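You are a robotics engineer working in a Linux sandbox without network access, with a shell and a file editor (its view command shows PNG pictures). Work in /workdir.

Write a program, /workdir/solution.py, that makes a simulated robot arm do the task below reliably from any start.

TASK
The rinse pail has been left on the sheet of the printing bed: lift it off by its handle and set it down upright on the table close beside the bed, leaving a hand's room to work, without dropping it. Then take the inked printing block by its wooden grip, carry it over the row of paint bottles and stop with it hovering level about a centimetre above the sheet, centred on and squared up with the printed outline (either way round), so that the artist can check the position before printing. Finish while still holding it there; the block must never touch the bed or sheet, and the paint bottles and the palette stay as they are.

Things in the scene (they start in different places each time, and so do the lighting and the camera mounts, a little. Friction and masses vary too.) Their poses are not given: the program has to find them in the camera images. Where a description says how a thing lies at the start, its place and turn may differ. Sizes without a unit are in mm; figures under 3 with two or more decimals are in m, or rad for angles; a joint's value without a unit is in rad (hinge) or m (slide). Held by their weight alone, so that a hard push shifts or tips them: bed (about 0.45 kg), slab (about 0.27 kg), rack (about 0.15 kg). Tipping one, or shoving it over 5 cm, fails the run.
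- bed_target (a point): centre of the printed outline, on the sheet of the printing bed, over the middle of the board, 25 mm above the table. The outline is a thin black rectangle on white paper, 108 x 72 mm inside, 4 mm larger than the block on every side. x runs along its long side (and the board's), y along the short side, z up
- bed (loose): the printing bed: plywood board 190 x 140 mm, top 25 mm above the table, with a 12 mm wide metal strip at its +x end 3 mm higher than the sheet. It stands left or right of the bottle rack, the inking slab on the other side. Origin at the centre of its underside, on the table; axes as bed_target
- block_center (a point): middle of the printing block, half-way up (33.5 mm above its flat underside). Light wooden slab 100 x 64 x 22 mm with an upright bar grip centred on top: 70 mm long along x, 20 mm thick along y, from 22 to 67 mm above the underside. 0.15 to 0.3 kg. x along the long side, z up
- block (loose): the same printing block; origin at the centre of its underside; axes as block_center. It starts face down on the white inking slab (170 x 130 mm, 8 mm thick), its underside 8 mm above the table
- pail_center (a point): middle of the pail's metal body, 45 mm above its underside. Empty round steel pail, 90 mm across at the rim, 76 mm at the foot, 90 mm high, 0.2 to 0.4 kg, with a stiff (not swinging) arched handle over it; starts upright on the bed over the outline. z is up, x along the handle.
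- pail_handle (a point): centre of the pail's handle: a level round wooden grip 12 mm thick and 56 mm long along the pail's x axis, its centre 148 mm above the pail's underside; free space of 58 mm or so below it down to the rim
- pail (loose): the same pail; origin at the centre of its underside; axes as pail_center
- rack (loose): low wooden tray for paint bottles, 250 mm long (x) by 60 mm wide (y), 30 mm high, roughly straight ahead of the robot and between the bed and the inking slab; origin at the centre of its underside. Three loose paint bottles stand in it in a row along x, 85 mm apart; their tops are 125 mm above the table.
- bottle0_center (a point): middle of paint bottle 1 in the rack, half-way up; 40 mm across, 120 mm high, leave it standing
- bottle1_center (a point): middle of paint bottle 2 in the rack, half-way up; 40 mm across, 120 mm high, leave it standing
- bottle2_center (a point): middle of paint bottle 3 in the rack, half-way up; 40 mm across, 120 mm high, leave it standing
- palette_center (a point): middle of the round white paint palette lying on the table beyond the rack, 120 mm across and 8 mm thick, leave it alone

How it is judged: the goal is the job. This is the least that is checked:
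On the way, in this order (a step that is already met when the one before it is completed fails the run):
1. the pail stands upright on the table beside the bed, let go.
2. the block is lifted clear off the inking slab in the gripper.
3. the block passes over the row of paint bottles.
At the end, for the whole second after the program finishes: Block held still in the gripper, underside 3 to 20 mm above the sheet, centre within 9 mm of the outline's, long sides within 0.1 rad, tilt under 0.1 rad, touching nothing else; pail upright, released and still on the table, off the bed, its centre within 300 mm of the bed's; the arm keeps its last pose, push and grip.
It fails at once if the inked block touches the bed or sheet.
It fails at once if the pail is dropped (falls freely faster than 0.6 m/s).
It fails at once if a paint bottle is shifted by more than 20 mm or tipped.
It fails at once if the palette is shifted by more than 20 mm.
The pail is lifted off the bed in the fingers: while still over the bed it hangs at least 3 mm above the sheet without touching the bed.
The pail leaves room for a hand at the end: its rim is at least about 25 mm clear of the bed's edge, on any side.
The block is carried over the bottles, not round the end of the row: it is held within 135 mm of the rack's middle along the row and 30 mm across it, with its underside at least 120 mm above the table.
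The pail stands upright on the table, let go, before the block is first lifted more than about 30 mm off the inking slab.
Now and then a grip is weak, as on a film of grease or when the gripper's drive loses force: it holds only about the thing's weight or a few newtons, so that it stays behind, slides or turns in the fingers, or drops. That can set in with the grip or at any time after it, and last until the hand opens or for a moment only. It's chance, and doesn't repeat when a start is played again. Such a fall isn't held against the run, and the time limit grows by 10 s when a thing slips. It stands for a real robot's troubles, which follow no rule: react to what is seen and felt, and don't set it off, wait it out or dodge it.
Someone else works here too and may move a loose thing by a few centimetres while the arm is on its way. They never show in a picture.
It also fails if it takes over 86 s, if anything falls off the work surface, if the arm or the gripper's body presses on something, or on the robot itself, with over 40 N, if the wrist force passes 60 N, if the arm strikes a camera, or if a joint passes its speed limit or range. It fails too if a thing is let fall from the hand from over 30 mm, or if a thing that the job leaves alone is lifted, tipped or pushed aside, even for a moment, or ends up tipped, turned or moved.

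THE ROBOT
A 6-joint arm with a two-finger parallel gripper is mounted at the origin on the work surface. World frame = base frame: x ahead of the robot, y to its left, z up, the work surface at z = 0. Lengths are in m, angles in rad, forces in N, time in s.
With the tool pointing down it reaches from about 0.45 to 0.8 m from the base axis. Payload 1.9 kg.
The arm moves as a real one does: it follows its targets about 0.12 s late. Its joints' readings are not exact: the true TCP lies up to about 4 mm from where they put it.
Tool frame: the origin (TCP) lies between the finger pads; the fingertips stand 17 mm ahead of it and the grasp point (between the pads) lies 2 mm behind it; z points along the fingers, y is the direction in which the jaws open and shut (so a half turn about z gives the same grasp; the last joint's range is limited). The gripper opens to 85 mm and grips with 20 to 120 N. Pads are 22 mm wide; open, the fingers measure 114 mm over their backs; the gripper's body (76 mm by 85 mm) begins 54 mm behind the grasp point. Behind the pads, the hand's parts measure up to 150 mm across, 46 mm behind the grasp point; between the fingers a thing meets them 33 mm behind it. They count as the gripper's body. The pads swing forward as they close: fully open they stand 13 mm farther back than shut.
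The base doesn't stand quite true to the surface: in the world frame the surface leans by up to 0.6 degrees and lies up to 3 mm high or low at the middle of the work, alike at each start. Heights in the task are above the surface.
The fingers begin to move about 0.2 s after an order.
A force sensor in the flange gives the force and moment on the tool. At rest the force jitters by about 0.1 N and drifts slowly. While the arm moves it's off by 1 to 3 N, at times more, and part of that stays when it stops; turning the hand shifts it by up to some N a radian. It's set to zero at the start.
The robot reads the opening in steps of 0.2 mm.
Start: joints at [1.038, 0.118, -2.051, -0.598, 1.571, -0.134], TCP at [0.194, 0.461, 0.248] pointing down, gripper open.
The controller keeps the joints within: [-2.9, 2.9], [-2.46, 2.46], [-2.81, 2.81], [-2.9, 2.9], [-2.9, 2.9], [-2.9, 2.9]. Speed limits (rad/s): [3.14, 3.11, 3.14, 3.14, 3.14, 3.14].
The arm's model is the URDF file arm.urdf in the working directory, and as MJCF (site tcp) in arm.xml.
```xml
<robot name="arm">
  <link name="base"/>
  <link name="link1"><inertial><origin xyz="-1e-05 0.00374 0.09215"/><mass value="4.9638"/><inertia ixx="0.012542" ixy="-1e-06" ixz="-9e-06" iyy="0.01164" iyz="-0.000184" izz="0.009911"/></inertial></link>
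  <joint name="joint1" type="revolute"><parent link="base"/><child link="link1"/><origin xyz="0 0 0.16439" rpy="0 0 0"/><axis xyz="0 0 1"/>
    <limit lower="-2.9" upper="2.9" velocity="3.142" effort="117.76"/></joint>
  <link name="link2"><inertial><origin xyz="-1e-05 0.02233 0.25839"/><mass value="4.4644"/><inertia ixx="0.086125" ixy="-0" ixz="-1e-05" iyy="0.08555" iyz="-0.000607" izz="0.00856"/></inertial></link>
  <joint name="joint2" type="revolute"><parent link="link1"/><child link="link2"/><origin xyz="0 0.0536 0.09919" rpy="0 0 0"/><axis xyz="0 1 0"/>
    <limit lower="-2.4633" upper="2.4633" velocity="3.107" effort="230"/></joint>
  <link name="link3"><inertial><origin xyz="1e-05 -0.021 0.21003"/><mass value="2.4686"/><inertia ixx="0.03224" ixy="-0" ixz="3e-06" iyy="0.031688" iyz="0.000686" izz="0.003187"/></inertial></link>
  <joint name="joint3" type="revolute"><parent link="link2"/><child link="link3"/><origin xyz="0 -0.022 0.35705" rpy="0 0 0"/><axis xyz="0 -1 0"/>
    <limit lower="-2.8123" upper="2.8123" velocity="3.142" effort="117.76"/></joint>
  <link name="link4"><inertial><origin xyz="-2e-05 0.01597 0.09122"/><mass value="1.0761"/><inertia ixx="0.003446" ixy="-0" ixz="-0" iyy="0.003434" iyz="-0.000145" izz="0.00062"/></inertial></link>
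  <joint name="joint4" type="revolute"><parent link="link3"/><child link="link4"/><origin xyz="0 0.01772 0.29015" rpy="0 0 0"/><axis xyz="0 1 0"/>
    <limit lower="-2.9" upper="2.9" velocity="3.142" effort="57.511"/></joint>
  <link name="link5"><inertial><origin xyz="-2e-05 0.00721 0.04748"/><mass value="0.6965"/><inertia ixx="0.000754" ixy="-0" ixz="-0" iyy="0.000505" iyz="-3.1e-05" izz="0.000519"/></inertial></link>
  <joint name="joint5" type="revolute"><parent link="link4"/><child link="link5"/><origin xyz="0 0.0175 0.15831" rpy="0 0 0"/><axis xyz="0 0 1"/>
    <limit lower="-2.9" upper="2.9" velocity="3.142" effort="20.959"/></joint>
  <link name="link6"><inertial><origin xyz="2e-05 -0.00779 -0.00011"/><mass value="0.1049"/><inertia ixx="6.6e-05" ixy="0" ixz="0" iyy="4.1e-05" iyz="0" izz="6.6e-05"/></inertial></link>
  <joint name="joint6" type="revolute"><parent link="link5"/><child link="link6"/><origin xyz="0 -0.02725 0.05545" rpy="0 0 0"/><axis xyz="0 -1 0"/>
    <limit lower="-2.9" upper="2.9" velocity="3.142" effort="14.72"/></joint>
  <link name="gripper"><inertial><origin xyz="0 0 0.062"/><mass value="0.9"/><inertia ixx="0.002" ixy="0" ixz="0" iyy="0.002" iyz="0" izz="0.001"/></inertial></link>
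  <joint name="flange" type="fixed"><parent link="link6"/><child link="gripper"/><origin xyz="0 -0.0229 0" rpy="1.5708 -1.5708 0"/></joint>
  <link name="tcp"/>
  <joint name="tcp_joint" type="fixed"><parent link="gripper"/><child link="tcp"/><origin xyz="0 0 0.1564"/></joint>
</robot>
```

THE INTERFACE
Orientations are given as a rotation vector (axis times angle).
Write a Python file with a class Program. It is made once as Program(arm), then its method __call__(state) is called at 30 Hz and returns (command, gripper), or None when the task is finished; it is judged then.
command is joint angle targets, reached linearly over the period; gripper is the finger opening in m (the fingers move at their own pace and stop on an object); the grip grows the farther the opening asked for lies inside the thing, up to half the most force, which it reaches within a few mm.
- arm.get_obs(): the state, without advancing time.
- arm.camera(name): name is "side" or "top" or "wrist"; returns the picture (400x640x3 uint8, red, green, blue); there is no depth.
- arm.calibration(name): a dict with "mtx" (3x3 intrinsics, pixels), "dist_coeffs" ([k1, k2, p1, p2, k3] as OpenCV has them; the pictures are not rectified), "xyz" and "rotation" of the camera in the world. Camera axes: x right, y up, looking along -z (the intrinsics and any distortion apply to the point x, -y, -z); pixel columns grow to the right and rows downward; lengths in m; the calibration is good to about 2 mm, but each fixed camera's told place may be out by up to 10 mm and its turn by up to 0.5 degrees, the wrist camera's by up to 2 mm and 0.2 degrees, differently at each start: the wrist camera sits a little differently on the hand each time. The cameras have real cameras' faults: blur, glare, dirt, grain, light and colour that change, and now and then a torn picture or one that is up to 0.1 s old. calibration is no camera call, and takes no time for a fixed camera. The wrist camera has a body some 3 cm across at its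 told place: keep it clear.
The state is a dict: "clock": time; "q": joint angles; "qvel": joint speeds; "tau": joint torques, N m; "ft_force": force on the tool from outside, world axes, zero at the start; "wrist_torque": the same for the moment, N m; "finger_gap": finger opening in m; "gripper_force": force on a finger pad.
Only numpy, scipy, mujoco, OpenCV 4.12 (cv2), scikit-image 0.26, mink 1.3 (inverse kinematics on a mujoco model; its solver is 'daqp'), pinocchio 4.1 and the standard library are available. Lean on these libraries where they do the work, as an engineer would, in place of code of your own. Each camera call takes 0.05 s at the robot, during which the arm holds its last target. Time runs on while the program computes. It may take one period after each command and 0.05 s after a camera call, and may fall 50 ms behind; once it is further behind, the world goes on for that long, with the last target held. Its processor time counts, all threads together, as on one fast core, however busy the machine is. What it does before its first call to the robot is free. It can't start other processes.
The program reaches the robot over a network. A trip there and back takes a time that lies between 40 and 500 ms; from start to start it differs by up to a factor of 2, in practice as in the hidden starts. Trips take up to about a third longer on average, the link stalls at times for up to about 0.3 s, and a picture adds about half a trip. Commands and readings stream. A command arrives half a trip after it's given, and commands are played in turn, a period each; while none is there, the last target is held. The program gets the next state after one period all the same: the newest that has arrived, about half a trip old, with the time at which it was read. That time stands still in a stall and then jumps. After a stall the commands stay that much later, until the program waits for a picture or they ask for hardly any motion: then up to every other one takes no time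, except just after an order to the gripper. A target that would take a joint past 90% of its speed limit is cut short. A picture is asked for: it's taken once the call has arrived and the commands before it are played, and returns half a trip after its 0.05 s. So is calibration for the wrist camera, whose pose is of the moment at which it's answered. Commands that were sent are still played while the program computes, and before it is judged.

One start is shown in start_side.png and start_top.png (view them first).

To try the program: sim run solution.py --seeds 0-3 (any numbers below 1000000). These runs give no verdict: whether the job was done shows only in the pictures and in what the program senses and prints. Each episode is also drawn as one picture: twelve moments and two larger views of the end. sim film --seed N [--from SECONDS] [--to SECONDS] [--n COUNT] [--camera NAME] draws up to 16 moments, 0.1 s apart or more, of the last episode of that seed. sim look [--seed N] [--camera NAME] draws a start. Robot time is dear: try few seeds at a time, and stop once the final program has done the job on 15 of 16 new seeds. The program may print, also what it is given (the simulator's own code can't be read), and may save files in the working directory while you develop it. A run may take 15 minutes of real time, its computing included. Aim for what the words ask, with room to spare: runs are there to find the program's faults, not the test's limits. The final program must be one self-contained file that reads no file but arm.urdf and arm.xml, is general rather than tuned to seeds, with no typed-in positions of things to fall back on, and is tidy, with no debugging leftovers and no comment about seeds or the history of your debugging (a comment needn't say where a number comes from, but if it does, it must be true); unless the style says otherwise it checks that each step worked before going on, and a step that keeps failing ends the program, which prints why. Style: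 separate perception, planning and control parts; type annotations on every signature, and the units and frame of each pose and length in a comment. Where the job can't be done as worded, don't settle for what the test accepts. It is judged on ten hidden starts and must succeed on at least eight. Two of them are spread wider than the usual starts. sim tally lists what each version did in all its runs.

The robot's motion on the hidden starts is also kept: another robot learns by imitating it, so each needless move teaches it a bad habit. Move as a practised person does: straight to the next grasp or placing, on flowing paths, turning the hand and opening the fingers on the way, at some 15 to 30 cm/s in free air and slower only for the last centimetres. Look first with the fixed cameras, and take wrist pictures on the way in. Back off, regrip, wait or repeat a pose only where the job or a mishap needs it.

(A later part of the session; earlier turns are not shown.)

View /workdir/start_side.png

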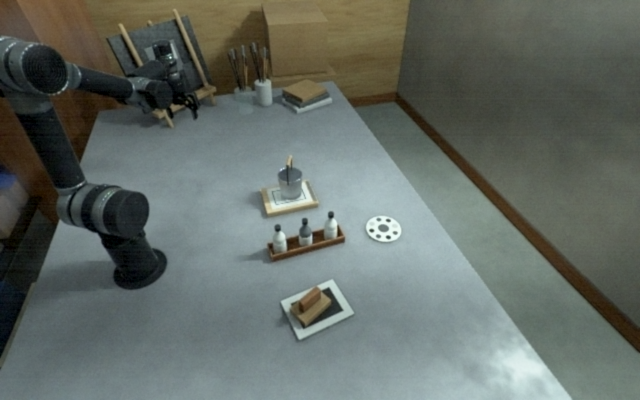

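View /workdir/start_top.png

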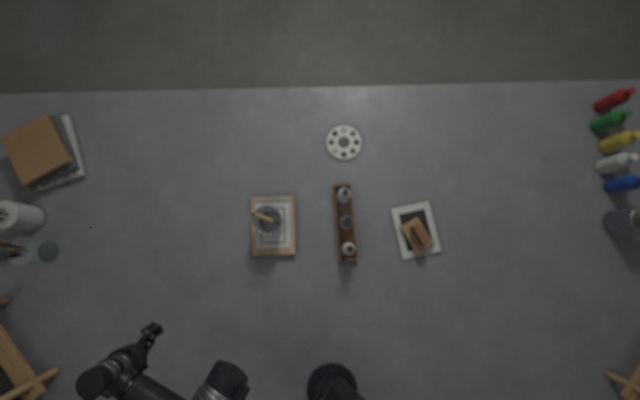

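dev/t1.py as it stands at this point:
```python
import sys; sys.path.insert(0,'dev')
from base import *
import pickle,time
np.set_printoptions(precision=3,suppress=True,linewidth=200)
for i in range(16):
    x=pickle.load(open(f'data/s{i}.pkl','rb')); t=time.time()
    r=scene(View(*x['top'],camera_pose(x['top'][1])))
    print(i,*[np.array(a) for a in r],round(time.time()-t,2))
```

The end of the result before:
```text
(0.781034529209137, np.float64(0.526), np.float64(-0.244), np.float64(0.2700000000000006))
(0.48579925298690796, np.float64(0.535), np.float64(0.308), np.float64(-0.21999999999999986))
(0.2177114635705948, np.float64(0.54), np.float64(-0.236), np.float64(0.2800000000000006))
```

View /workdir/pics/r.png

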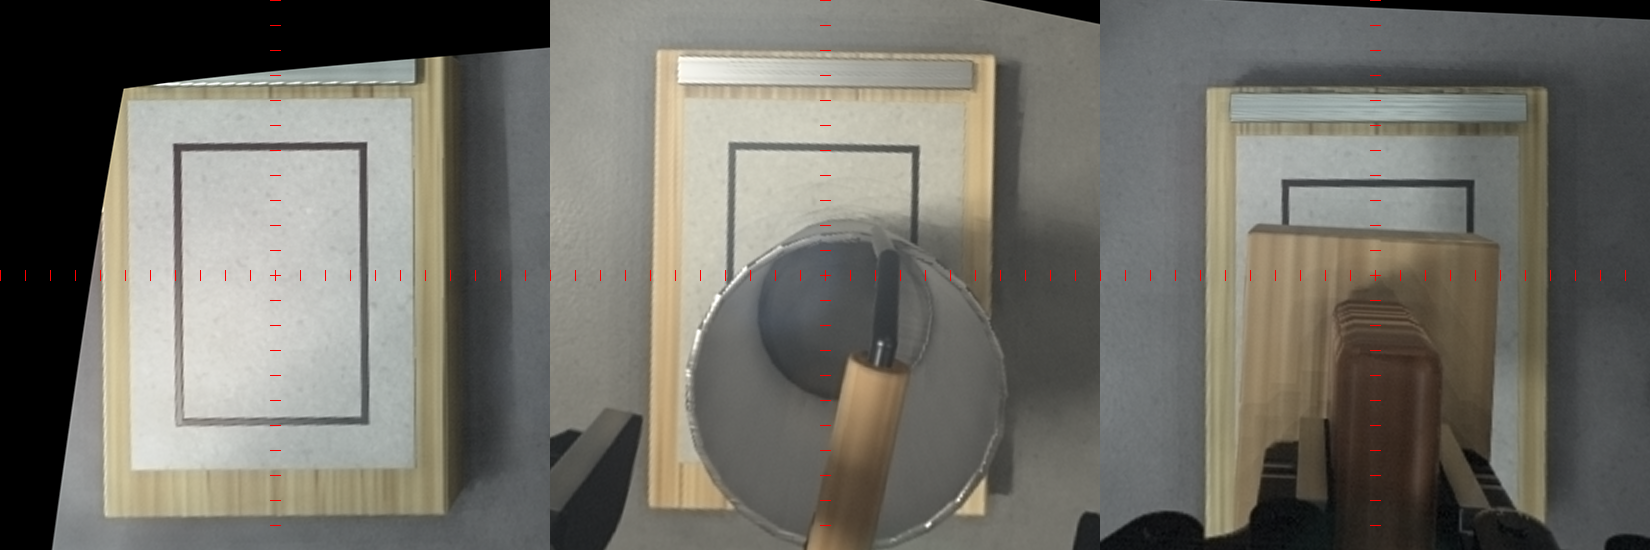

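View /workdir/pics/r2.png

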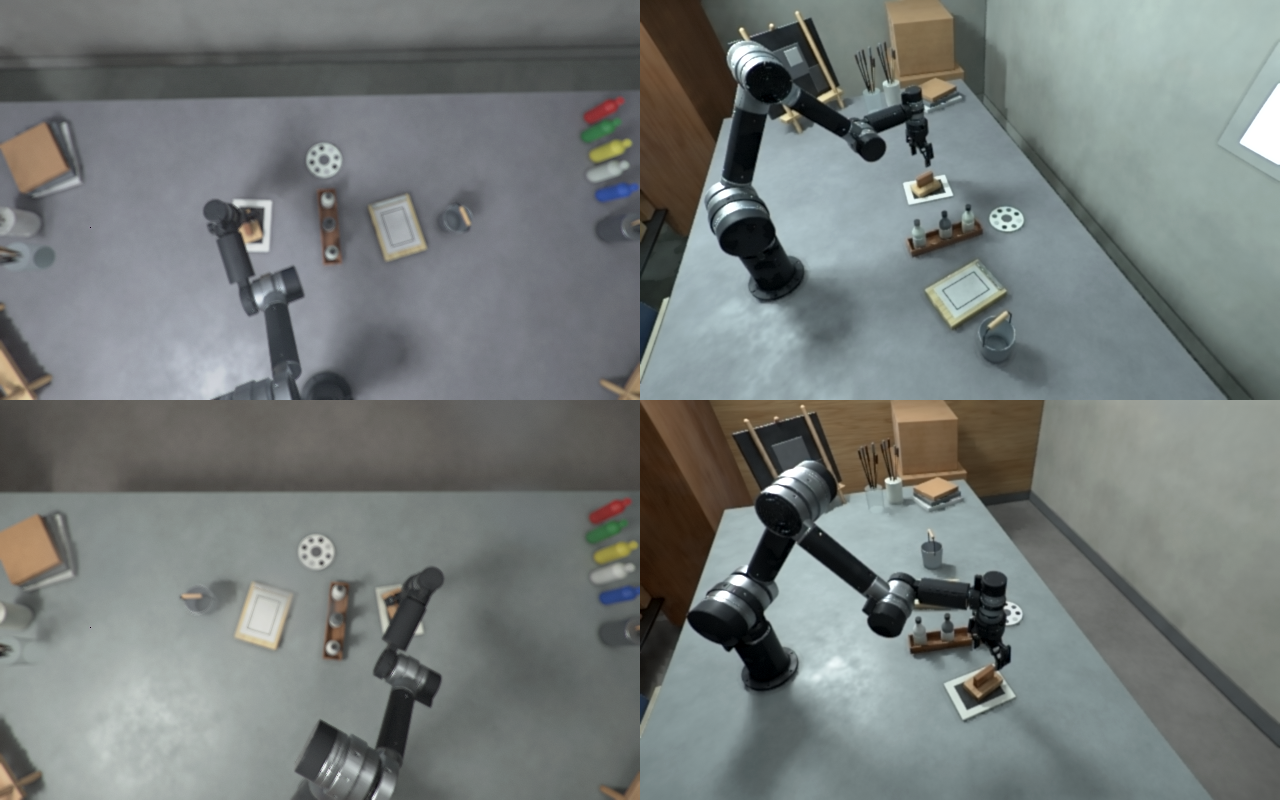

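```bash
cd /workdir; cat > solution.py <<'E'
"""Lift the rinse pail off the printing bed, then hover the inked block over the outline.

Parts: geometry, perception, planning, control, and the task that ties them together.

Units are m, rad, N and s throughout. A pose is a 4x4 matrix; it is in the world (robot base)
frame unless its comment names another. A thing's own frame has its origin at the centre of its
underside, x along its long side (the pail: along its handle) and z up. The tool frame has z
along the fingers and y along the jaws' travel.
"""
from __future__ import annotations

from dataclasses import dataclass
from itertools import combinations, product
from typing import Any, Callable, Generator, Iterator, Sequence

import cv2
import mink
import mujoco
import numpy as np
from scipy.ndimage import gaussian_filter1d
from scipy.spatial.transform import Rotation

cv2.setNumThreads(1)

Array = np.ndarray
Command = tuple[Array, float]           # joint targets (rad), finger opening (m)
Steps = Generator[Command, None, Any]   # a routine that yields one command per period

# Sizes of things, m, each in its own frame.
BED_SIZE = (0.190, 0.140)
BED_HEIGHT = 0.025
SHEET_SIZE = (0.150, 0.115)
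STRIP_SIZE, STRIP_X, STRIP_RISE = (0.012, 0.120), 0.086, 0.003
OUTLINE_SIZE, OUTLINE_WIDTH = (0.108, 0.072), 0.003
SLAB_HEIGHT = 0.008
BLOCK_SIZE, BLOCK_HEIGHT = (0.100, 0.064), 0.022
GRIP_SIZE, GRIP_TOP = (0.070, 0.020), 0.067
RIM_RADIUS, RIM_HEIGHT, FOOT_RADIUS = 0.045, 0.090, 0.038
HANDLE_SIZE, HANDLE_HEIGHT = (0.056, 0.012), 0.148
RACK_SIZE, RACK_HEIGHT = (0.250, 0.060), 0.030
BOTTLE_RADIUS, BOTTLE_PITCH, BOTTLE_TOP = 0.020, 0.085, 0.125


class TaskFailed(Exception):
    """A step kept failing; the message says why."""


# ---------------------------------------------------------------------------- geometry

FLIP = np.diag([1.0, -1.0, -1.0, 1.0])  # half a turn about x: z up becomes z down


def rigid(rotvec: Sequence[float], position: Sequence[float]) -> Array:
    """Pose from a rotation vector (rad) and a position (m)."""
    pose = np.eye(4)
    pose[:3, :3] = cv2.Rodrigues(np.asarray(rotvec, float))[0]
    pose[:3, 3] = position
    return pose


def level(x: float = 0.0, y: float = 0.0, z: float = 0.0, yaw: float = 0.0) -> Array:
    """Pose at x, y, z (m), turned by yaw (rad) about z."""
    return rigid((0.0, 0.0, yaw), (x, y, z))


def raised(pose: Array, rise: float) -> Array:
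    """The pose moved up the world's z by rise (m)."""
    return level(z=rise) @ pose


def apply(pose: Array, points: Array) -> Array:
    """Points (..., 3), m, taken from the pose's own frame to its parent frame."""
    return points @ pose[:3, :3].T + pose[:3, 3]


def yaw_of(pose: Array) -> float:
    """Heading (rad) of the pose's x axis."""
    return float(np.arctan2(pose[1, 0], pose[0, 0]))


def azimuth_of(pose: Array) -> float:
    """Bearing (rad) of the pose's origin from the robot's base."""
    return float(np.arctan2(pose[1, 3], pose[0, 3]))


def tilt_of(pose: Array) -> float:
    """Angle (rad) between the pose's z axis and its parent's."""
    return float(np.arccos(np.clip(pose[2, 2], -1.0, 1.0)))


def wrap(angle: float, period: float = 2 * np.pi) -> float:
    """The angle (rad) brought within half a period of zero."""
    return (angle + period / 2) % period - period / 2


def unit(vectors: Array) -> Array:
    return vectors / (np.linalg.norm(vectors, axis=-1, keepdims=True) + 1e-12)


def box(size: Sequence[float], bottom: float, top: float, y: float = 0.0) -> Array:
    """The 8 corners (m) of a box, size[0] long in x and size[1] in y, centred on (0, y)."""
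    return np.array(list(product((-size[0] / 2, size[0] / 2),
                                 (y - size[1] / 2, y + size[1] / 2), (bottom, top))))


def circle(radius: float, z: float, count: int) -> Array:
    """Points (m) on a level circle about the z axis."""
    angles = np.linspace(0, 2 * np.pi, count, endpoint=False)
    return np.c_[radius * np.cos(angles), radius * np.sin(angles), np.full(count, z)]


# ---------------------------------------------------------------------------- perception
# Everything that matters is partly wood, which is warmer in colour than the table. A thing is
# first found by correlating its plan with the picture's warmth; in wrist pictures its pose is
# then fitted to its edges.

class View:
    """A picture with its camera's pose (z along the line of sight, y down the picture)."""

    def __init__(self, image: Array, calibration: dict[str, Array], pose: Array) -> None:
        self.pose = pose
        self.world_to_camera = np.linalg.inv(pose)
        self.focal = np.diag(calibration["mtx"])[:2]    # px
        self.centre = calibration["mtx"][:2, 2]         # px
        self.radial = calibration["dist_coeffs"][[0, 1, 4]]
        self.colour = cv2.GaussianBlur(image.astype(np.float32), (0, 0), 0.8) + 10.0
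        self.warmth = cv2.log(self.colour[..., 0] / self.colour[..., 2])
        self.warmth -= np.median(self.warmth[::8, ::8])
        self.clear = np.ones(image.shape[:2], np.float32)  # 0 where something is in the way

    def project(self, points: Array) -> Array:
        """Pixels (..., 2) of world points (..., 3), m."""
        local = apply(self.world_to_camera, points)
        flat = local[..., :2] / np.maximum(local[..., 2:], 1e-3)
        r2 = np.minimum((flat ** 2).sum(-1, keepdims=True), 1.5)
        k1, k2, k3 = self.radial
        return flat * (1 + r2 * (k1 + r2 * (k2 + r2 * k3))) * self.focal + self.centre

    def hide(self, pose: Array, hulls: Sequence[Array]) -> None:
        """Ignore what lies behind convex bodies (corner points in the pose's frame, m)."""
        for hull in hulls:
            outline = cv2.convexHull(np.round(self.project(apply(pose, hull))).astype(np.int32))
            cv2.fillConvexPoly(self.clear, outline, 0.0)
            cv2.polylines(self.clear, [outline], True, 0.0, 7)


def sample(image: Array, pixels: Array) -> Array:
    """The image's values at pixels (rows, columns, 2); zero outside it."""
    return cv2.remap(image, pixels.astype(np.float32), None, cv2.INTER_LINEAR)


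def camera_pose(calibration: dict[str, Array]) -> Array:
    """A calibration's camera pose, with the axes that View uses."""
    return rigid(calibration["rotation"], calibration["xyz"]) @ FLIP


def hand_hulls(gap: float) -> list[Array]:
    """Pads, links and body of the hand at a finger gap (m), as boxes in the tool frame."""
    back = 0.013 * (gap / 0.085) ** 2
    hulls = [box((0.070, 0.085), -0.065, -0.058)]
    for side in (-1, 1):
        hulls.append(box((0.022, 0.015), -0.035, 0.017 - back, side * (gap / 2 + 0.0075)))
        hulls.append(box((0.036, 0.060), -0.070, -0.030 - back, side * (gap / 2 + 0.025)))
    return hulls


BLOCK_HULLS = [box(BLOCK_SIZE, 0.0, BLOCK_HEIGHT), box(GRIP_SIZE, BLOCK_HEIGHT, GRIP_TOP)]
PAIL_HULLS = [np.r_[circle(FOOT_RADIUS, 0.0, 16), circle(RIM_RADIUS, RIM_HEIGHT, 16)],
              box(HANDLE_SIZE, HANDLE_HEIGHT - 0.006, HANDLE_HEIGHT + 0.006)]


def within(x: Array, y: Array, size: Sequence[float], margin: float = 0.0) -> Array:
    """Whether x, y (m) lie in a centred rectangle grown by margin (m)."""
    return (abs(x) < size[0] / 2 + margin) & (abs(y) < size[1] / 2 + margin)


def rack_wood(x: Array, y: Array) -> Array:
    to_bottle = np.hypot(np.minimum(abs(x), abs(abs(x) - BOTTLE_PITCH)), y)
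    return within(x, y, RACK_SIZE) & (to_bottle > BOTTLE_RADIUS)


def bed_wood(x: Array, y: Array) -> Array:
    return within(x, y, BED_SIZE) & ~within(x, y, SHEET_SIZE) & ~within(x - STRIP_X, y, STRIP_SIZE)


def block_wood(x: Array, y: Array) -> Array:
    return within(x, y, BLOCK_SIZE)


def handle_wood(x: Array, y: Array) -> Array:
    return within(x, y, HANDLE_SIZE)


# Kinds of edge, by what is expected on their inner side.
WOOD, DARK, ANY = range(3)


def line_edges(start: Array, end: Array, outward: Array, kind: int) -> Array:
    """Edge samples along a line. A row is: point (m), tangent, outward direction, kind."""
    count = max(int(np.linalg.norm(end - start) / 0.004), 2)
    points = np.linspace(start, end, count + 2)[1:-1]
    return np.c_[points, np.tile([*unit(end - start), *unit(outward), kind], (count, 1))]


def rectangle_edges(size: Sequence[float], centre: Sequence[float], facing: int, kind: int) -> Array:
    """Edge samples round a level rectangle; facing is -1 if their inner side is its outside."""
    corners = np.array([[1, 1, 0], [-1, 1, 0], [-1, -1, 0], [1, -1, 0]]) * [*size, 0] / 2
    return np.vstack([line_edges(a + centre, b + centre, facing * (a + b), kind)
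                      for a, b in zip(corners, np.roll(corners, -1, axis=0))])


def silhouette_edges(corners: Array, eye: Array, kind: int) -> Array:
    """Edge samples on a box's silhouette as seen from eye (m, the box's frame)."""
    centre, rows = corners.mean(0), []
    for a, b in combinations(corners, 2):
        across = np.flatnonzero(a == b)
        if len(across) == 2:
            outward = np.where(a == b, np.sign(a - centre), 0.0)
            seen = (outward * (eye - a))[across] > 0
            if seen.sum() == 1:
                rows.append(line_edges(a, b, outward, kind))
    return np.vstack(rows)


def bed_edges(eye: Array) -> Array:
    top = (0.0, 0.0, BED_HEIGHT)
    return np.vstack([
        silhouette_edges(box(BED_SIZE, 0.0, BED_HEIGHT), eye, WOOD),
        rectangle_edges(SHEET_SIZE, top, -1, WOOD),
        rectangle_edges(STRIP_SIZE, (STRIP_X, 0.0, BED_HEIGHT + STRIP_RISE), -1, WOOD),
        rectangle_edges(OUTLINE_SIZE, top, -1, DARK),
        rectangle_edges(np.add(OUTLINE_SIZE, 2 * OUTLINE_WIDTH), top, 1, DARK)])


def block_edges(eye: Array) -> Array:
    return np.vstack([silhouette_edges(BLOCK_HULLS[0], eye, WOOD),
                      silhouette_edges(BLOCK_HULLS[1], eye, ANY)])


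def pail_edges(eye: Array) -> Array:
    centre = np.array([0.0, 0.0, HANDLE_HEIGHT])
    along = np.array([HANDLE_SIZE[0] / 2, 0.0, 0.0])
    across = unit(np.cross(along, eye - centre)) * HANDLE_SIZE[1] / 2
    rim, outward = circle(RIM_RADIUS, RIM_HEIGHT, 40), circle(1.0, 0.0, 40)
    rows = [np.c_[rim, np.cross([0, 0, 1], outward), outward, np.full(len(rim), ANY)]]
    for side in (-1, 1):
        flank, end = centre + side * across, centre + side * along
        rows.append(line_edges(flank - along, flank + along, side * across, WOOD))
        rows.append(line_edges(end - across, end + across, side * along, WOOD))
    return np.vstack(rows)


@dataclass(frozen=True)
class Thing:
    """How a thing looks. Lengths are in m, in its own frame."""
    name: str
    size: tuple[float, float]               # extent of its plan
    height: float                           # height of its plan
    wood: Callable[[Array, Array], Array]   # where its plan shows wood
    cell: float                             # grid pitch at which the plan is searched for
    edges: Callable[[Array], Array] | None  # its edge samples as seen from a point


RACK = Thing("rack", RACK_SIZE, RACK_HEIGHT, rack_wood, 0.005, None)
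BED = Thing("bed", BED_SIZE, BED_HEIGHT, bed_wood, 0.004, bed_edges)
BLOCK = Thing("block", BLOCK_SIZE, BLOCK_HEIGHT, block_wood, 0.003, block_edges)
PAIL = Thing("pail", HANDLE_SIZE, HANDLE_HEIGHT, handle_wood, 0.002, pail_edges)


@dataclass(frozen=True)
class Sighting:
    pose: Array     # world frame
    score: float    # 0 to 1: correlation of a search, or share of the edges that a fit found


def correlate(warmth: Array, clear: Array, wood: Array, window: Array) -> Array:
    """Normalised correlation of a plan with a plan view, over the cells that are not hidden."""
    def summed(image: Array, kernel: Array) -> Array:
        return cv2.matchTemplate(image, kernel, cv2.TM_CCORR)

    wood, warmth = wood * window, warmth * clear
    cells = np.maximum(summed(clear, window), 1.0)
    sum_wood, sum_warmth = summed(clear, wood), summed(warmth, window)
    spread_wood = summed(clear, wood * wood) - sum_wood ** 2 / cells
    spread_warmth = summed(warmth * warmth, window) - sum_warmth ** 2 / cells
    common = summed(warmth, wood) - sum_wood * sum_warmth / cells
    score = common / np.sqrt(np.maximum(spread_wood, 1.0) * np.maximum(spread_warmth, 1e-3 * cells))
    return score * np.minimum(sum_wood / wood.sum() / 0.25, 1.0)


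def search(views: Sequence[View], thing: Thing, around: Array, reach: Sequence[float],
           turn: float) -> Iterator[Sighting]:
    """Level poses of a thing, best first, within reach (m, in x and y) and turn (rad) of a pose.

    The first view sets the place; further views only vote, as their calibrations disagree a little.
    """
    cell, margin, slack = thing.cell, 0.014, 0.014
    half = int((np.hypot(*thing.size) / 2 + margin) / cell)
    u, v = np.mgrid[-half:half + 1, -half:half + 1] * cell
    nx, ny = (int(r / cell) + half for r in reach)
    x, y = np.mgrid[-nx:nx + 1, -ny:ny + 1] * cell + around[:2, 3, None, None]
    grid = np.dstack([x, y, np.full_like(x, around[2, 3] + thing.height)])
    plans = []
    for view in views:
        pixels = view.project(grid)
        plans.append((sample(view.warmth, pixels), np.floor(sample(view.clear, pixels) + 0.01)))
    yaws = yaw_of(around) + 0.08 * np.arange(-round(turn / 0.08), round(turn / 0.08) + 1)
    spread = np.ones((2 * int(slack / cell) + 1,) * 2, np.uint8)
    scores = []
    for yaw in yaws:
        along, across = np.cos(yaw) * u + np.sin(yaw) * v, np.cos(yaw) * v - np.sin(yaw) * u
        wood = cv2.GaussianBlur(thing.wood(along, across).astype(np.float32), (0, 0), 0.7)
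        window = within(along, across, thing.size, margin).astype(np.float32)
        first, *others = (correlate(*plan, wood, window) for plan in plans)
        scores.append(np.mean([first, *(cv2.dilate(other, spread) for other in others)], axis=0))
    scores = np.array(scores)
    while True:
        k, i, j = np.unravel_index(scores.argmax(), scores.shape)
        place = x[i + half, j + half], y[i + half, j + half], around[2, 3]
        yield Sighting(level(*place, yaws[k]), float(scores[k, i, j]))
        scores[:, max(i - 5, 0):i + 6, max(j - 5, 0):j + 6] = -1.0


def measure_edges(view: View, edges: Array, pose: Array, radius: int) -> tuple[Array, ...]:
    """Look for each visible edge sample within radius (px) of where the pose puts it.

    Returns the samples' points (m, own frame), normals in the picture, offsets along them (px),
    and whether an edge was there.
    """
    points = edges[:, :3]
    pixels = view.project(apply(pose, points))
    tangent, outward = (view.project(apply(pose, points + 0.001 * edges[:, k:k + 3])) - pixels
                        for k in (3, 6))
    tangent = unit(tangent)
    normal = tangent[:, ::-1] * [1, -1]
    normal *= np.sign((normal * outward).sum(1, keepdims=True))
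    steps = np.arange(-radius - 2, radius + 3)
    scan = pixels[:, None] + steps[:, None] * normal[:, None]
    colour = sum(sample(view.colour, scan + k * tangent[:, None]) for k in (-1.5, 0, 1.5)) + 1.0
    warmth = np.log(colour[..., 0] / colour[..., 2])
    change = (colour[:, 3:-1] - colour[:, 1:-3]) / colour.mean((1, 2), keepdims=True)
    kind = edges[:, 9:]
    gate = np.select([kind == WOOD, kind == DARK],
                     [np.clip((warmth[:, :-4] - warmth[:, 4:]) / 0.15, 0, 1), change.sum(2) > 0], 1.0)
    response = gate * np.linalg.norm(change, axis=2)
    nearness = np.exp(-0.5 * (steps[2:-2] / radius) ** 2)
    best = (response * nearness)[:, 1:-1].argmax(1) + 1
    before, peak, after = (response[np.arange(len(best)), best + k] for k in (-1, 0, 1))
    fraction = np.clip((after - before) / (2 * np.maximum(2 * peak - before - after, 1e-6)), -1, 1)
    found = (peak > 0.06) & (peak > 0.9 * np.maximum(before, after))
    visible = sample(view.clear, pixels[:, None])[:, 0] > 0.99
    return tuple(a[visible] for a in (points, normal, best - radius + fraction, found))


def fit(view: View, thing: Thing, guess: Array, doubt: Sequence[float]) -> Sighting:
    """Fit a thing's edges to the picture.

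    doubt: how far the guess may be out, in its own frame: three turns (rad), three shifts (m).
    """
    def pose_at(change: Array) -> Array:
        return guess @ rigid(change[:3] * doubt[:3], change[3:] * doubt[3:])

    edges = thing.edges(apply(np.linalg.inv(guess), view.pose[:3, 3]))
    change = np.zeros(6)  # in units of doubt
    for radius in (9, 6, 4, 3):
        points, normal, offset, found = measure_edges(view, edges, pose_at(change), radius)
        if found.sum() < 20:
            return Sighting(guess, 0.0)
        pixels = view.project(apply(pose_at(change), points))
        jacobian = np.column_stack([
            ((view.project(apply(pose_at(change + nudge), points)) - pixels) * normal).sum(1) / 0.01
            for nudge in 0.01 * np.eye(6)])
        step = np.zeros(6)
        for _ in range(5):
            weight = 0.3 * found / (1 + ((offset - jacobian @ step) / (radius / 3)) ** 2)
            weighted = jacobian.T * weight
            step = np.linalg.solve(weighted @ jacobian + np.eye(6), weighted @ offset - change)
        change += step
    return Sighting(pose_at(change), float(np.mean(found & (abs(offset - jacobian @ step) < 1.5))))


GOOD_FIT, FAIR_FIT = 0.65, 0.5  # shares of the visible edge samples
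FAIR_MATCH = 0.4                # correlation
RESTING_DOUBT = np.array([0.006, 0.006, 0.1, 0.01, 0.01, 0.005])
HELD_DOUBT = np.array([0.01, 0.05, 0.01, 0.005, 0.002, 0.005])


def best_fit(view: View, thing: Thing, guesses: Iterator[Array], doubt: Array) -> Array | None:
    """The pose from the first guess that fits well, else the best fair one, else None."""
    best = Sighting(np.eye(4), 0.0)
    for guess in guesses:
        best = max(best, fit(view, thing, guess, doubt), key=lambda sighting: sighting.score)
        if best.score > GOOD_FIT:
            break
    return best.pose if best.score > FAIR_FIT else None


def locate(view: View, thing: Thing, expected: Array, heights: Sequence[float] = ()) -> Array | None:
    """Pose of a thing resting near where it is expected, or at one of the other heights (m)."""
    def guesses() -> Iterator[Array]:
        for reach, turn, count in ((0.05, 0.32, 1), (0.12, np.pi / 2, 3)):
            for z in (expected[2, 3], *heights):
                around = level(*expected[:2, 3], z, yaw_of(expected))
                matches = search([view], thing, around, (reach, reach), turn)
                yield from (next(matches).pose for _ in range(count))

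    return best_fit(view, thing, guesses(), RESTING_DOUBT)


def locate_held_block(view: View, expected: Array) -> Array | None:
    """Pose of the block in the fingers, where it may have slid down or turned about the pads."""
    pivot = level(z=(BLOCK_HEIGHT + GRIP_TOP) / 2)
    guesses = (expected @ pivot @ rigid((0, pitch, 0), (0, 0, -slide)) @ np.linalg.inv(pivot)
               for pitch in (0.0, -0.12, 0.12, -0.24, 0.24) for slide in (0.0, 0.012, 0.024))
    return best_fit(view, BLOCK, guesses, HELD_DOUBT)


@dataclass
class Scene:
    """World poses of the things, as last seen."""
    rack: Array
    bed: Array
    pail: Array
    block: Array


def survey(top: View, side: View) -> Scene | None:
    """Find everything in the fixed cameras' pictures, to a centimetre or two."""
    ahead = level(x=0.6)  # middle of the arm's working range
    rack = next(search([top], RACK, ahead, (0.25, 0.25), np.pi / 2))
    top.hide(rack.pose, [box(RACK_SIZE, 0.0, RACK_HEIGHT)])
    bed = next(search([top], BED, rack.pose, (0.2, 0.4), np.pi))
    bed_side = np.sign(apply(np.linalg.inv(rack.pose), bed.pose[:3, 3])[1])
    across_the_rack = rack.pose @ level(y=-0.25 * bed_side, z=SLAB_HEIGHT)
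    block = next(search([top], BLOCK, across_the_rack, (0.2, 0.15), np.pi / 2))
    pail = next(search([top, side], PAIL, raised(bed.pose, BED_HEIGHT), (0.07, 0.06), np.pi / 2))
    if min(rack.score, bed.score, block.score, pail.score) < FAIR_MATCH:
        return None
    return Scene(rack.pose, bed.pose, pail.pose, block.pose)


# ---------------------------------------------------------------------------- planning

PERIOD = 1 / 30         # s
CRUISE = 0.28           # m/s
ACCELERATION = 0.8      # m/s^2
TURN_RATE = 1.5         # rad/s
REACH = (0.46, 0.76)    # m from the base axis
HAND_ROOM = 0.070       # m between the pail's rim and the bed
HOVER = 0.011           # m between the block and the sheet
CARRY_HEIGHT = BOTTLE_TOP + 0.040   # m, the block's underside over the table
PAIL_LIFT = 0.025       # m, the pail's underside over the sheet
LOOK_RISE = 0.070       # m above a grasp or the hover, from where the wrist camera looks

# Tool poses in the frames of the things that they hold.
PAIL_GRASP = level(z=HANDLE_HEIGHT - 0.004) @ FLIP
BLOCK_GRASP = level(z=0.047) @ FLIP


def facing(pose: Array, heading: float) -> Array:
    """The pose made level and, if need be, given a half turn to point nearer to heading (rad)."""
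    return level(*pose[:3, 3], heading + wrap(yaw_of(pose) - heading, np.pi))


def facing_out(pose: Array) -> Array:
    """As facing, pointing away from the base; that keeps the last joint near mid-range."""
    return facing(pose, azimuth_of(pose))


def room_beside(bed: Array, position: Array) -> float:
    """Distance (m) from the bed's edge to the rim of a pail at a world position (m)."""
    local = apply(np.linalg.inv(bed), position)[:2]
    return float(np.linalg.norm(np.maximum(abs(local) - np.divide(BED_SIZE, 2), 0))) - RIM_RADIUS


def pail_spot(scene: Scene) -> Array:
    """World position (m) for the pail: the nearest within reach on the bed's side away from the rack."""
    rim = rectangle_edges(BED_SIZE, (0, 0, 0), 1, ANY)
    outward = circle(1.0, 0.0, 72)
    corners = np.sign(outward) * [*BED_SIZE, 0] / 2
    distance = RIM_RADIUS + HAND_ROOM
    spots = apply(scene.bed, np.r_[rim[:, :3] + distance * rim[:, 6:9], corners + distance * outward])
    away = scene.rack[:3, 1] * np.sign(scene.rack[:3, 1] @ (scene.bed - scene.rack)[:3, 3])
    spots = spots[(spots - scene.bed[:3, 3]) @ away > 0.1]
    radius = np.linalg.norm(spots[:, :2], axis=1)
    strain = abs(radius - np.clip(radius, *REACH))
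    return spots[np.argmin(np.linalg.norm(spots - scene.pail[:3, 3], axis=1) + 5 * strain)]


def round_the_base(start: Array, goal: Array) -> list[Array]:
    """A via point (m) if the straight way between two tool poses would pass too near the base."""
    middle = (start[:3, 3] + goal[:3, 3]) / 2
    radius = np.linalg.norm(middle[:2])
    if radius > REACH[0]:
        return []
    return [np.r_[middle[:2] / radius * (REACH[0] + 0.04), middle[2]]]


def over_the_rack(start: Array, goal: Array, rack: Array, height: float) -> list[Array]:
    """Via points (m) of an arch between two tool poses that crosses the row at a tool height (m)."""
    a, b = apply(np.linalg.inv(rack), np.array([start[:3, 3], goal[:3, 3]]))
    places = [start[:2, 3], goal[:2, 3]]
    if a[1] * b[1] < 0:
        along = np.clip(a[0] + (b[0] - a[0]) * a[1] / (a[1] - b[1]), -0.07, 0.07)
        places.insert(1, (rack @ level(x=along))[:2, 3])
    return [np.r_[place, height] for place in places]


def rounded_path(corners: Sequence[Array], count: int) -> tuple[Array, float]:
    """Evenly spaced points (m) along a polyline with its corners rounded, and their spacing (m)."""
    t = np.linspace(0, 1, 80)[:, None]
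    points = [corners[0]]
    for i in range(1, len(corners) - 1):
        corner = corners[i]
        enter = corner + (corners[i - 1] - corner) * (0.7 if i == 1 else 0.5)
        leave = corner + (corners[i + 1] - corner) * (0.7 if i == len(corners) - 2 else 0.5)
        points.extend((1 - t) ** 2 * enter + 2 * t * (1 - t) * corner + t ** 2 * leave)
    points = np.array([*points, corners[-1]])
    arc = np.r_[0, np.cumsum(np.linalg.norm(np.diff(points, axis=0), axis=1) + 1e-9)]
    even = np.linspace(0, arc[-1], count)
    return np.column_stack([np.interp(even, arc, axis) for axis in points.T]), even[1]


def attitude(tool: Array) -> Array:
    """A tool pose's lean (world rotation vector) and yaw, rad; the yaw is unwrapped as joint 6 is."""
    yaw = azimuth_of(tool) + wrap(yaw_of(tool) - azimuth_of(tool))
    lean = (tool @ FLIP @ level(yaw=-yaw))[:3, :3]
    return np.r_[Rotation.from_matrix(lean).as_rotvec(), yaw]


def trajectory(start: Array, vias: Sequence[Array], goal: Array, turning: tuple[float, float],
               landing: float) -> Iterator[Array]:
    """Tool poses, one per period, from rest to rest past the via points (m).

    The hand turns between the two shares of the way in turning; the last centimetre is covered
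    at the landing speed (m/s).
    """
    count = 160
    points, spacing = rounded_path([start[:3, 3], *vias, goal[:3, 3]], count)
    share = np.clip((np.linspace(0, 1, count) - turning[0]) / (turning[1] - turning[0]), 0, 1)
    first, last = attitude(start), attitude(goal)
    attitudes = first + (share ** 2 * (3 - 2 * share))[:, None] * (last - first)

    def rate(values: Array) -> Array:
        return np.gradient(values, spacing, axis=0)

    to_go = spacing * np.arange(count)[::-1]
    speed = np.minimum.reduce([
        np.minimum(CRUISE, landing + 4.0 * np.maximum(to_go - 0.01, 0)),
        TURN_RATE / (np.linalg.norm(rate(attitudes), axis=1) + 1e-9),
        np.sqrt(1.5 * ACCELERATION / (np.linalg.norm(rate(rate(points)), axis=1) + 1e-9))])
    speed[[0, -1]] = 0.0
    for order in (speed, speed[::-1]):
        for i in range(1, count):
            order[i] = min(order[i], np.sqrt(order[i - 1] ** 2 + 2 * ACCELERATION * spacing))
    times = np.r_[0, np.cumsum(2 * spacing / (speed[1:] + speed[:-1]))]
    ticks = np.arange(-PERIOD, times[-1] + 3 * PERIOD, PERIOD)
    states = np.column_stack([np.interp(ticks, times, axis) for axis in np.c_[points, attitudes].T])
    for state in gaussian_filter1d(states, 1.2, axis=0, mode="nearest", radius=2):
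        yield rigid(state[3:6], state[:3]) @ level(yaw=state[6]) @ FLIP


# ---------------------------------------------------------------------------- control

OPEN = 0.085        # m
FIRM_GRIP = 25.0    # N on a pad


class Robot:
    """Moves the arm and fingers, and takes pictures."""

    def __init__(self, arm: Any) -> None:
        model = mujoco.MjModel.from_xml_path("arm.xml")
        self.kinematics = mink.Configuration(model)
        self.ik_task = mink.FrameTask("tcp", "site", 1.0, 0.5, lm_damping=1e-3)
        self.ik_limits = [mink.ConfigurationLimit(model)]
        self.arm = arm
        self.calibrations = {name: arm.calibration(name) for name in ("top", "side", "wrist")}
        self.state = arm.get_obs()
        self.joints = self.state["q"]   # joint targets, rad
        self.target = self.tool()       # commanded tool pose
        self.opening = OPEN             # commanded finger opening, m
        self.mount = np.linalg.inv(self.target) @ camera_pose(self.calibrations["wrist"])  # tool frame

    def tool(self) -> Array:
        """The measured tool pose."""
        self.kinematics.update(self.state["q"])
        return self.kinematics.get_transform_frame_to_world("tcp", "site").as_matrix()

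    def holds(self, width: float) -> bool:
        """Whether the fingers rest on something of about this width (m)."""
        return abs(self.state["finger_gap"] - width) < 0.005

    def holds_firmly(self, width: float) -> bool:
        return self.holds(width) and self.state["gripper_force"] > FIRM_GRIP

    def fixed_view(self, name: str) -> View:
        return View(self.arm.camera(name), self.calibrations[name], camera_pose(self.calibrations[name]))

    def wrist_view(self) -> View:
        """A wrist picture with the hand masked out; the arm must be at rest."""
        image = self.arm.camera("wrist")
        self.state = self.arm.get_obs()
        view = View(image, self.calibrations["wrist"], self.tool() @ self.mount)
        view.hide(self.tool(), hand_hulls(self.state["finger_gap"]))
        return view

    def aim(self, pose: Array) -> Command:
        """The command that takes the tool to a nearby pose."""
        self.kinematics.update(self.joints)
        self.ik_task.set_target(mink.SE3.from_matrix(pose))
        for _ in range(2):
            step = mink.solve_ik(self.kinematics, [self.ik_task], 1.0, "daqp", 1e-6, limits=self.ik_limits)
            self.kinematics.integrate_inplace(step, 1.0)
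        self.joints, self.target = self.kinematics.q.copy(), pose
        return self.joints, self.opening

    def move(self, goal: Array, vias: Sequence[Array] = (), turning: tuple[float, float] = (0.0, 1.0),
             landing: float = CRUISE, stop: Callable[[], bool] = bool) -> Steps:
        """Follow a trajectory to a tool pose. Returns False if stop() ended it early."""
        for pose in trajectory(self.target, vias, goal, turning, landing):
            if stop():
                return False
            yield self.aim(pose)
        return True

    def wait(self, until: Callable[[], bool], longest: float) -> Steps:
        """Hold the pose until a condition is met or longest (s) has passed. Returns which."""
        for _ in range(round(longest / PERIOD)):
            if until():
                return True
            yield self.joints, self.opening
        return until()

    def settle(self) -> Steps:
        """Let the arm catch up with its target."""
        def arrived() -> bool:
            return (np.linalg.norm((self.tool() - self.target)[:3, 3]) < 0.003
                    and abs(self.state["qvel"]).max() < 0.05)

        yield from self.wait(arrived, 1.5)

    def ease_off(self) -> Steps:
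        """Take back the push of a move that ended on a contact."""
        start, rise = self.target, self.tool()[2, 3] - self.target[2, 3]
        for share in np.linspace(0, 1, 2 + int(abs(rise) / 0.006))[1:]:
            yield self.aim(raised(start, share * rise))

    def close(self, width: float) -> Steps:
        """Close the fingers. Returns whether they firmly hold something of this width (m)."""
        self.opening = 0.0
        yield from self.wait(lambda: self.state["gripper_force"] > FIRM_GRIP, 1.5)
        yield self.joints, self.opening
        return self.holds_firmly(width)

    def release(self, width: float) -> Steps:
        """Open the fingers until they are clear of something of this width (m)."""
        self.opening = OPEN
        if not (yield from self.wait(lambda: self.state["finger_gap"] > width + 0.008, 3.0)):
            raise TaskFailed("the fingers do not open")


class Touch:
    """Tells when the tool is pushed upward, compared with the force felt since it was made."""

    def __init__(self, robot: Robot, force: float, below: float = np.inf) -> None:
        self.robot = robot
        self.force = force  # N
        self.below = below  # m: the commanded tool height under which a contact counts
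        self.history: list[float] = []

    def __call__(self) -> bool:
        self.history.append(self.robot.state["ft_force"][2])
        pushed = min(self.history[-2:]) - np.median(self.history) > self.force
        return bool(pushed and self.robot.target[2, 3] < self.below)


# ---------------------------------------------------------------------------- the task

ATTEMPTS = 4


class Program:
    """Runs the job, one command per call."""

    def __init__(self, arm: Any) -> None:
        self.robot = Robot(arm)
        self.routine = self.run()
        self.scene: Scene

    def __call__(self, state: dict[str, Any]) -> Command | None:
        self.robot.state = state
        try:
            return next(self.routine, None)
        except TaskFailed as failure:
            self.report(f"giving up: {failure}")
            return None

    def report(self, message: str) -> None:
        print(f"{self.robot.state['clock']:5.1f} s  {message}")

    def run(self) -> Steps:
        self.scene = self.look(lambda: survey(*map(self.robot.fixed_view, ("top", "side"))), "the things")
        for _ in range(ATTEMPTS):
            yield from self.clear_bed()
            yield from self.approach(facing_out(self.scene.block) @ BLOCK_GRASP)
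            if self.pail_is_clear():
                break
        else:
            raise TaskFailed("the pail does not end up standing beside the bed")
        yield from self.present_block()

    def look(self, find: Callable[[], Any], what: str) -> Any:
        """The result of find(), with fresh pictures if it comes back empty."""
        for _ in range(3):
            result = find()
            if result is not None:
                return result
        raise TaskFailed(f"cannot find {what}")

    def approach(self, grasp: Array) -> Steps:
        """Bring the open hand to the viewpoint above a grasp (a tool pose), over whatever is between."""
        robot, goal = self.robot, raised(grasp, LOOK_RISE)
        start = robot.target
        height = max(goal[2, 3], BED_HEIGHT + HANDLE_HEIGHT + 0.04)  # m, clear of the pail
        vias = round_the_base(start, goal)
        vias = [np.r_[via[:2], max(via[2], height)] for via in vias]
        if start[2, 3] < height - 0.01:
            vias.insert(0, np.r_[start[:2, 3], height])
        if goal[2, 3] < height - 0.01:
            vias.append(np.r_[goal[:2, 3], height])
        yield from robot.move(goal, vias, turning=(0.08, 0.95))
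        yield from robot.settle()

    def grasp(self, grasp: Array, width: float) -> Steps:
        """From the viewpoint, go down to a grasp (a tool pose) on something of a width (m) and close.

        Returns whether it is held; if not, the hand is open again.
        """
        robot = self.robot
        robot.opening = width + 0.040
        if (yield from robot.move(grasp, [raised(grasp, 0.045)[:3, 3]], (0.0, 0.6), 0.05, Touch(robot, 8.0))):
            if (yield from robot.close(width)):
                return True
        else:
            yield from robot.ease_off()
        yield from robot.release(width)
        return False

    def set_down(self, goal: Array, vias: Sequence[Array], width: float) -> Steps:
        """Carry what is held (width, m) to the tool pose at which it should stand, and let go on contact.

        Returns False if it was lost on the way.
        """
        robot = self.robot
        touch = Touch(robot, 4.5, below=goal[2, 3] + 0.025)
        yield from robot.move(raised(goal, -0.007), vias, (0.15, 0.7), 0.015,
                              stop=lambda: touch() or not robot.holds(width))
        held = robot.holds(width)
        if held:
            yield from robot.ease_off()
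        yield from robot.release(width)
        return held

    # -- the pail

    def find_pail(self) -> tuple[Array, Array] | None:
        """Poses of the pail and the bed from the wrist camera."""
        view = self.robot.wrist_view()
        pail = locate(view, PAIL, self.scene.pail, [BED_HEIGHT - self.scene.pail[2, 3]])
        if pail is None:
            return None
        view.hide(pail, PAIL_HULLS)
        bed = locate(view, BED, self.scene.bed)
        return pail, self.scene.bed if bed is None else bed

    def clear_bed(self) -> Steps:
        """Move the pail from wherever it stands to the table beside the bed."""
        robot, scene, width = self.robot, self.scene, HANDLE_SIZE[1]
        for _ in range(ATTEMPTS):
            yield from self.approach(facing_out(scene.pail) @ PAIL_GRASP)
            scene.pail, scene.bed = self.look(self.find_pail, "the pail standing upright")
            if well_placed(scene.bed, scene.pail):
                return
            pail = facing(scene.pail, yaw_of(robot.target))
            if not (yield from self.grasp(pail @ PAIL_GRASP, width)):
                self.report("no firm hold on the pail's handle")
                continue
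            table = scene.bed[2, 3]
            support = table + BED_HEIGHT * (pail[2, 3] - table > BED_HEIGHT / 2)
            rise = table + BED_HEIGHT + PAIL_LIFT - support
            spot = level(*pail_spot(scene)[:2], pail[2, 3] + table - support, yaw_of(pail))
            start, goal = robot.target, spot @ PAIL_GRASP
            vias = [np.r_[end[:2, 3], start[2, 3] + rise] for end in (start, goal)]
            if (yield from self.set_down(goal, vias, width)):
                scene.pail = spot
                return
            self.report("the pail slipped from the fingers")
            scene.pail = level(*robot.tool()[:2, 3], pail[2, 3], yaw_of(pail))
        raise TaskFailed("cannot get the pail off the bed")

    def pail_is_clear(self) -> bool:
        """Check with the fixed cameras that the pail stands well placed; note if the bed has moved."""
        scene = self.scene
        for _ in range(2):
            top = self.robot.fixed_view("top")
            pail = next(search([top], PAIL, scene.pail, (0.06, 0.06), 0.3))
            bed = next(search([top], BED, scene.bed, (0.06, 0.06), 0.3))
            if min(pail.score, bed.score) > FAIR_MATCH and well_placed(bed.pose, pail.pose):
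                if np.linalg.norm((bed.pose - scene.bed)[:2, 3]) > 0.025:
                    scene.bed = bed.pose
                self.report(f"the pail stands {1e3 * room_beside(bed.pose, pail.pose[:3, 3]):.0f} mm from the bed")
                return True
        self.report("the pail is not seen standing beside the bed")
        return False

    # -- the block

    def present_block(self) -> Steps:
        """From the viewpoint above the block: take it, carry it over the bottles and hover."""
        robot, scene, width = self.robot, self.scene, GRIP_SIZE[1]
        for attempt in range(ATTEMPTS):
            if attempt:
                yield from self.approach(facing_out(scene.block) @ BLOCK_GRASP)
            scene.block = self.look(
                lambda: locate(robot.wrist_view(), BLOCK, scene.block, (0.0, BED_HEIGHT)), "the block lying flat")
            block = facing(scene.block, yaw_of(robot.target))
            if not (yield from self.grasp(block @ BLOCK_GRASP, width)):
                self.report("no firm hold on the block's grip")
                continue
            if (yield from self.carry_block()) and (yield from self.hover()):
                return
            if robot.holds(width):
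                self.report("the block is slipping: putting it back for a new grip")
                goal = block @ BLOCK_GRASP
                vias = over_the_rack(robot.target, goal, scene.rack, CARRY_HEIGHT + BLOCK_GRASP[2, 3])
                if (yield from self.set_down(goal, vias, width)):
                    continue
            self.report("the block slipped from the fingers")
            scene.block = level(*robot.tool()[:2, 3], block[2, 3], yaw_of(robot.tool()))
            yield from robot.release(width)
        raise TaskFailed("cannot keep hold of the block")

    def carry_block(self) -> Steps:
        """Carry the block over the bottles to the viewpoint above the bed. Returns whether it is still held."""
        robot, scene = self.robot, self.scene
        goal = raised(facing_out(scene.bed), BED_HEIGHT + HOVER + LOOK_RISE) @ BLOCK_GRASP
        vias = over_the_rack(robot.target, goal, scene.rack, CARRY_HEIGHT + BLOCK_GRASP[2, 3])
        held = yield from robot.move(goal, vias, (0.15, 0.85), stop=lambda: not robot.holds(GRIP_SIZE[1]))
        yield from robot.settle()
        return held

    def find_block_over_bed(self, grip: Array) -> tuple[Array, Array] | None:
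        """Poses of the held block (expected at grip, tool frame) and the bed from the wrist camera."""
        view = self.robot.wrist_view()
        block = locate_held_block(view, self.robot.tool() @ grip)
        if block is None:
            return None
        view.hide(block, BLOCK_HULLS)
        bed = locate(view, BED, self.scene.bed)
        return None if bed is None else (block, bed)

    def hover(self) -> Steps:
        """Lower the block to its place over the outline and confirm it. Returns False if it slips."""
        robot, scene = self.robot, self.scene
        grip = np.linalg.inv(BLOCK_GRASP)  # the block's pose in the tool frame
        for _ in range(ATTEMPTS + 1):
            if not robot.holds_firmly(GRIP_SIZE[1]):
                return False
            block, scene.bed = self.look(lambda: self.find_block_over_bed(grip), "the block and the outline")
            previous, grip = grip, np.linalg.inv(robot.tool()) @ block
            slip = np.linalg.inv(previous) @ grip
            if np.linalg.norm(slip[:3, 3]) > 0.008 or tilt_of(slip) > 0.1:
                return False
            wanted = raised(facing(scene.bed, yaw_of(block)), BED_HEIGHT + HOVER)
            error = np.linalg.inv(wanted) @ block
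            if abs(error[:3, 3]).max() < 0.003 and max(abs(yaw_of(error)), tilt_of(error)) < 0.04:
                self.report(f"the block hovers {1e3 * (HOVER + error[2, 3]):.1f} mm above the sheet, "
                            f"{1e3 * np.linalg.norm(error[:2, 3]):.1f} mm and {abs(yaw_of(error)):.3f} rad "
                            f"off the outline, tilted {tilt_of(error):.3f} rad")
                return True
            goal = wanted @ np.linalg.inv(grip)
            vias = [raised(goal, 0.035)[:3, 3]] if error[2, 3] > 0.045 else []
            yield from robot.move(goal, vias, (0.0, 0.7), 0.04, lambda: not robot.holds(GRIP_SIZE[1]))
            yield from robot.settle()
        raise TaskFailed("the block does not settle over the outline")


def well_placed(bed: Array, pail: Array) -> bool:
    """Whether the pail is close beside the bed with room for a hand."""
    return room_beside(bed, pail[:3, 3]) > 0.04 and np.linalg.norm((pail - bed)[:2, 3]) < 0.27
E
cat > dev/off.py <<'E'
import sys,pickle,time; sys.path.insert(0,'.')
from solution import *
import solution as S
np.set_printoptions(precision=1,suppress=True,linewidth=200)
def fm(T): return '(%.1f %.1f %.1f | yaw %.3f tilt %.3f)'%(*(T[:3,3]*1e3),yaw_of(T),tilt_of(T))
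def draw(im,view,thing,pose):
    e=thing.edges(apply(np.linalg.inv(pose),view.pose[:3,3]))
    P,n,o,f=measure_edges(view,e,pose,3); px=view.project(apply(pose,P))
    for p,oo,ff in zip(px,o,f): cv2.circle(im,tuple(np.round((p*2+.5)).astype(int)),2,(0,255,0) if ff and abs(oo)<1.5 else (0,0,255),-1)
def big(im,view):
    im=im[...,::-1].copy(); im[view.clear==0]=im[view.clear==0]*.8+[40,0,0]; return cv2.resize(im,None,fx=2,fy=2)
if __name__=='__main__':
  for i in range(16):
    x=pickle.load(open(f'data/s{i}.pkl','rb')); t=time.time()
    s=survey(*[View(*x[c],camera_pose(x[c][1])) for c in('top','side')])
    print(i,*[fm(a) for a in (s.bed,s.pail,s.block)],round(time.time()-t,2))
  _fit=S.fit
  def f2(*a):
      r=_fit(*a); print('      fit',a[1].name,'%.2f'%r.score,end=''); return r
  S.fit=f2
  for i in range(3):
    log,pics=pickle.load(open(f'data/p{i}.pkl','rb')); T=[]
    s=survey(*[View(p[2],p[3],p[4]) for p in pics[:2]])
    for tag,cam,im,cal,pose,st,tool in pics:
        if cam!='wrist' or tag in('pail at','pail held','pail low'): continue
        t=time.time(); v=View(im,cal,pose); v.hide(tool,hand_hulls(st['finger_gap'])); o=big(im,v); R=[]
        if tag=='pail': th,h=PAIL,PAIL_HULLS; p=locate(v,PAIL,s.pail)
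        elif tag in('block','block at'): th,h=BLOCK,None; p=locate(v,BLOCK,s.block)
        else: th,h=BLOCK,BLOCK_HULLS; p=locate_held_block(v,tool@np.linalg.inv(BLOCK_GRASP))
        if p is not None: draw(o,v,th,p); R.append(fm(p)); R.append(fm(FLIP@np.linalg.inv(tool)@p))
        if p is not None and (tag=='pail' or 'bed' in tag):
            v.hide(p,h); b=locate(v,BED,s.bed)
            if b is not None: draw(o,v,BED,b); R.append(fm(b))
        print('\n',i,tag,*R,round(time.time()-t,2)); 
        if tag not in('block at','bed mid'): T.append(o[60:740,340:1000])
    T.append(T[0]*0); cv2.imwrite(f'pics/o{i}.png',np.vstack([np.hstack(T[:3]),np.hstack(T[3:6])]))
E
OMP_NUM_THREADS=1 python dev/off.py
```

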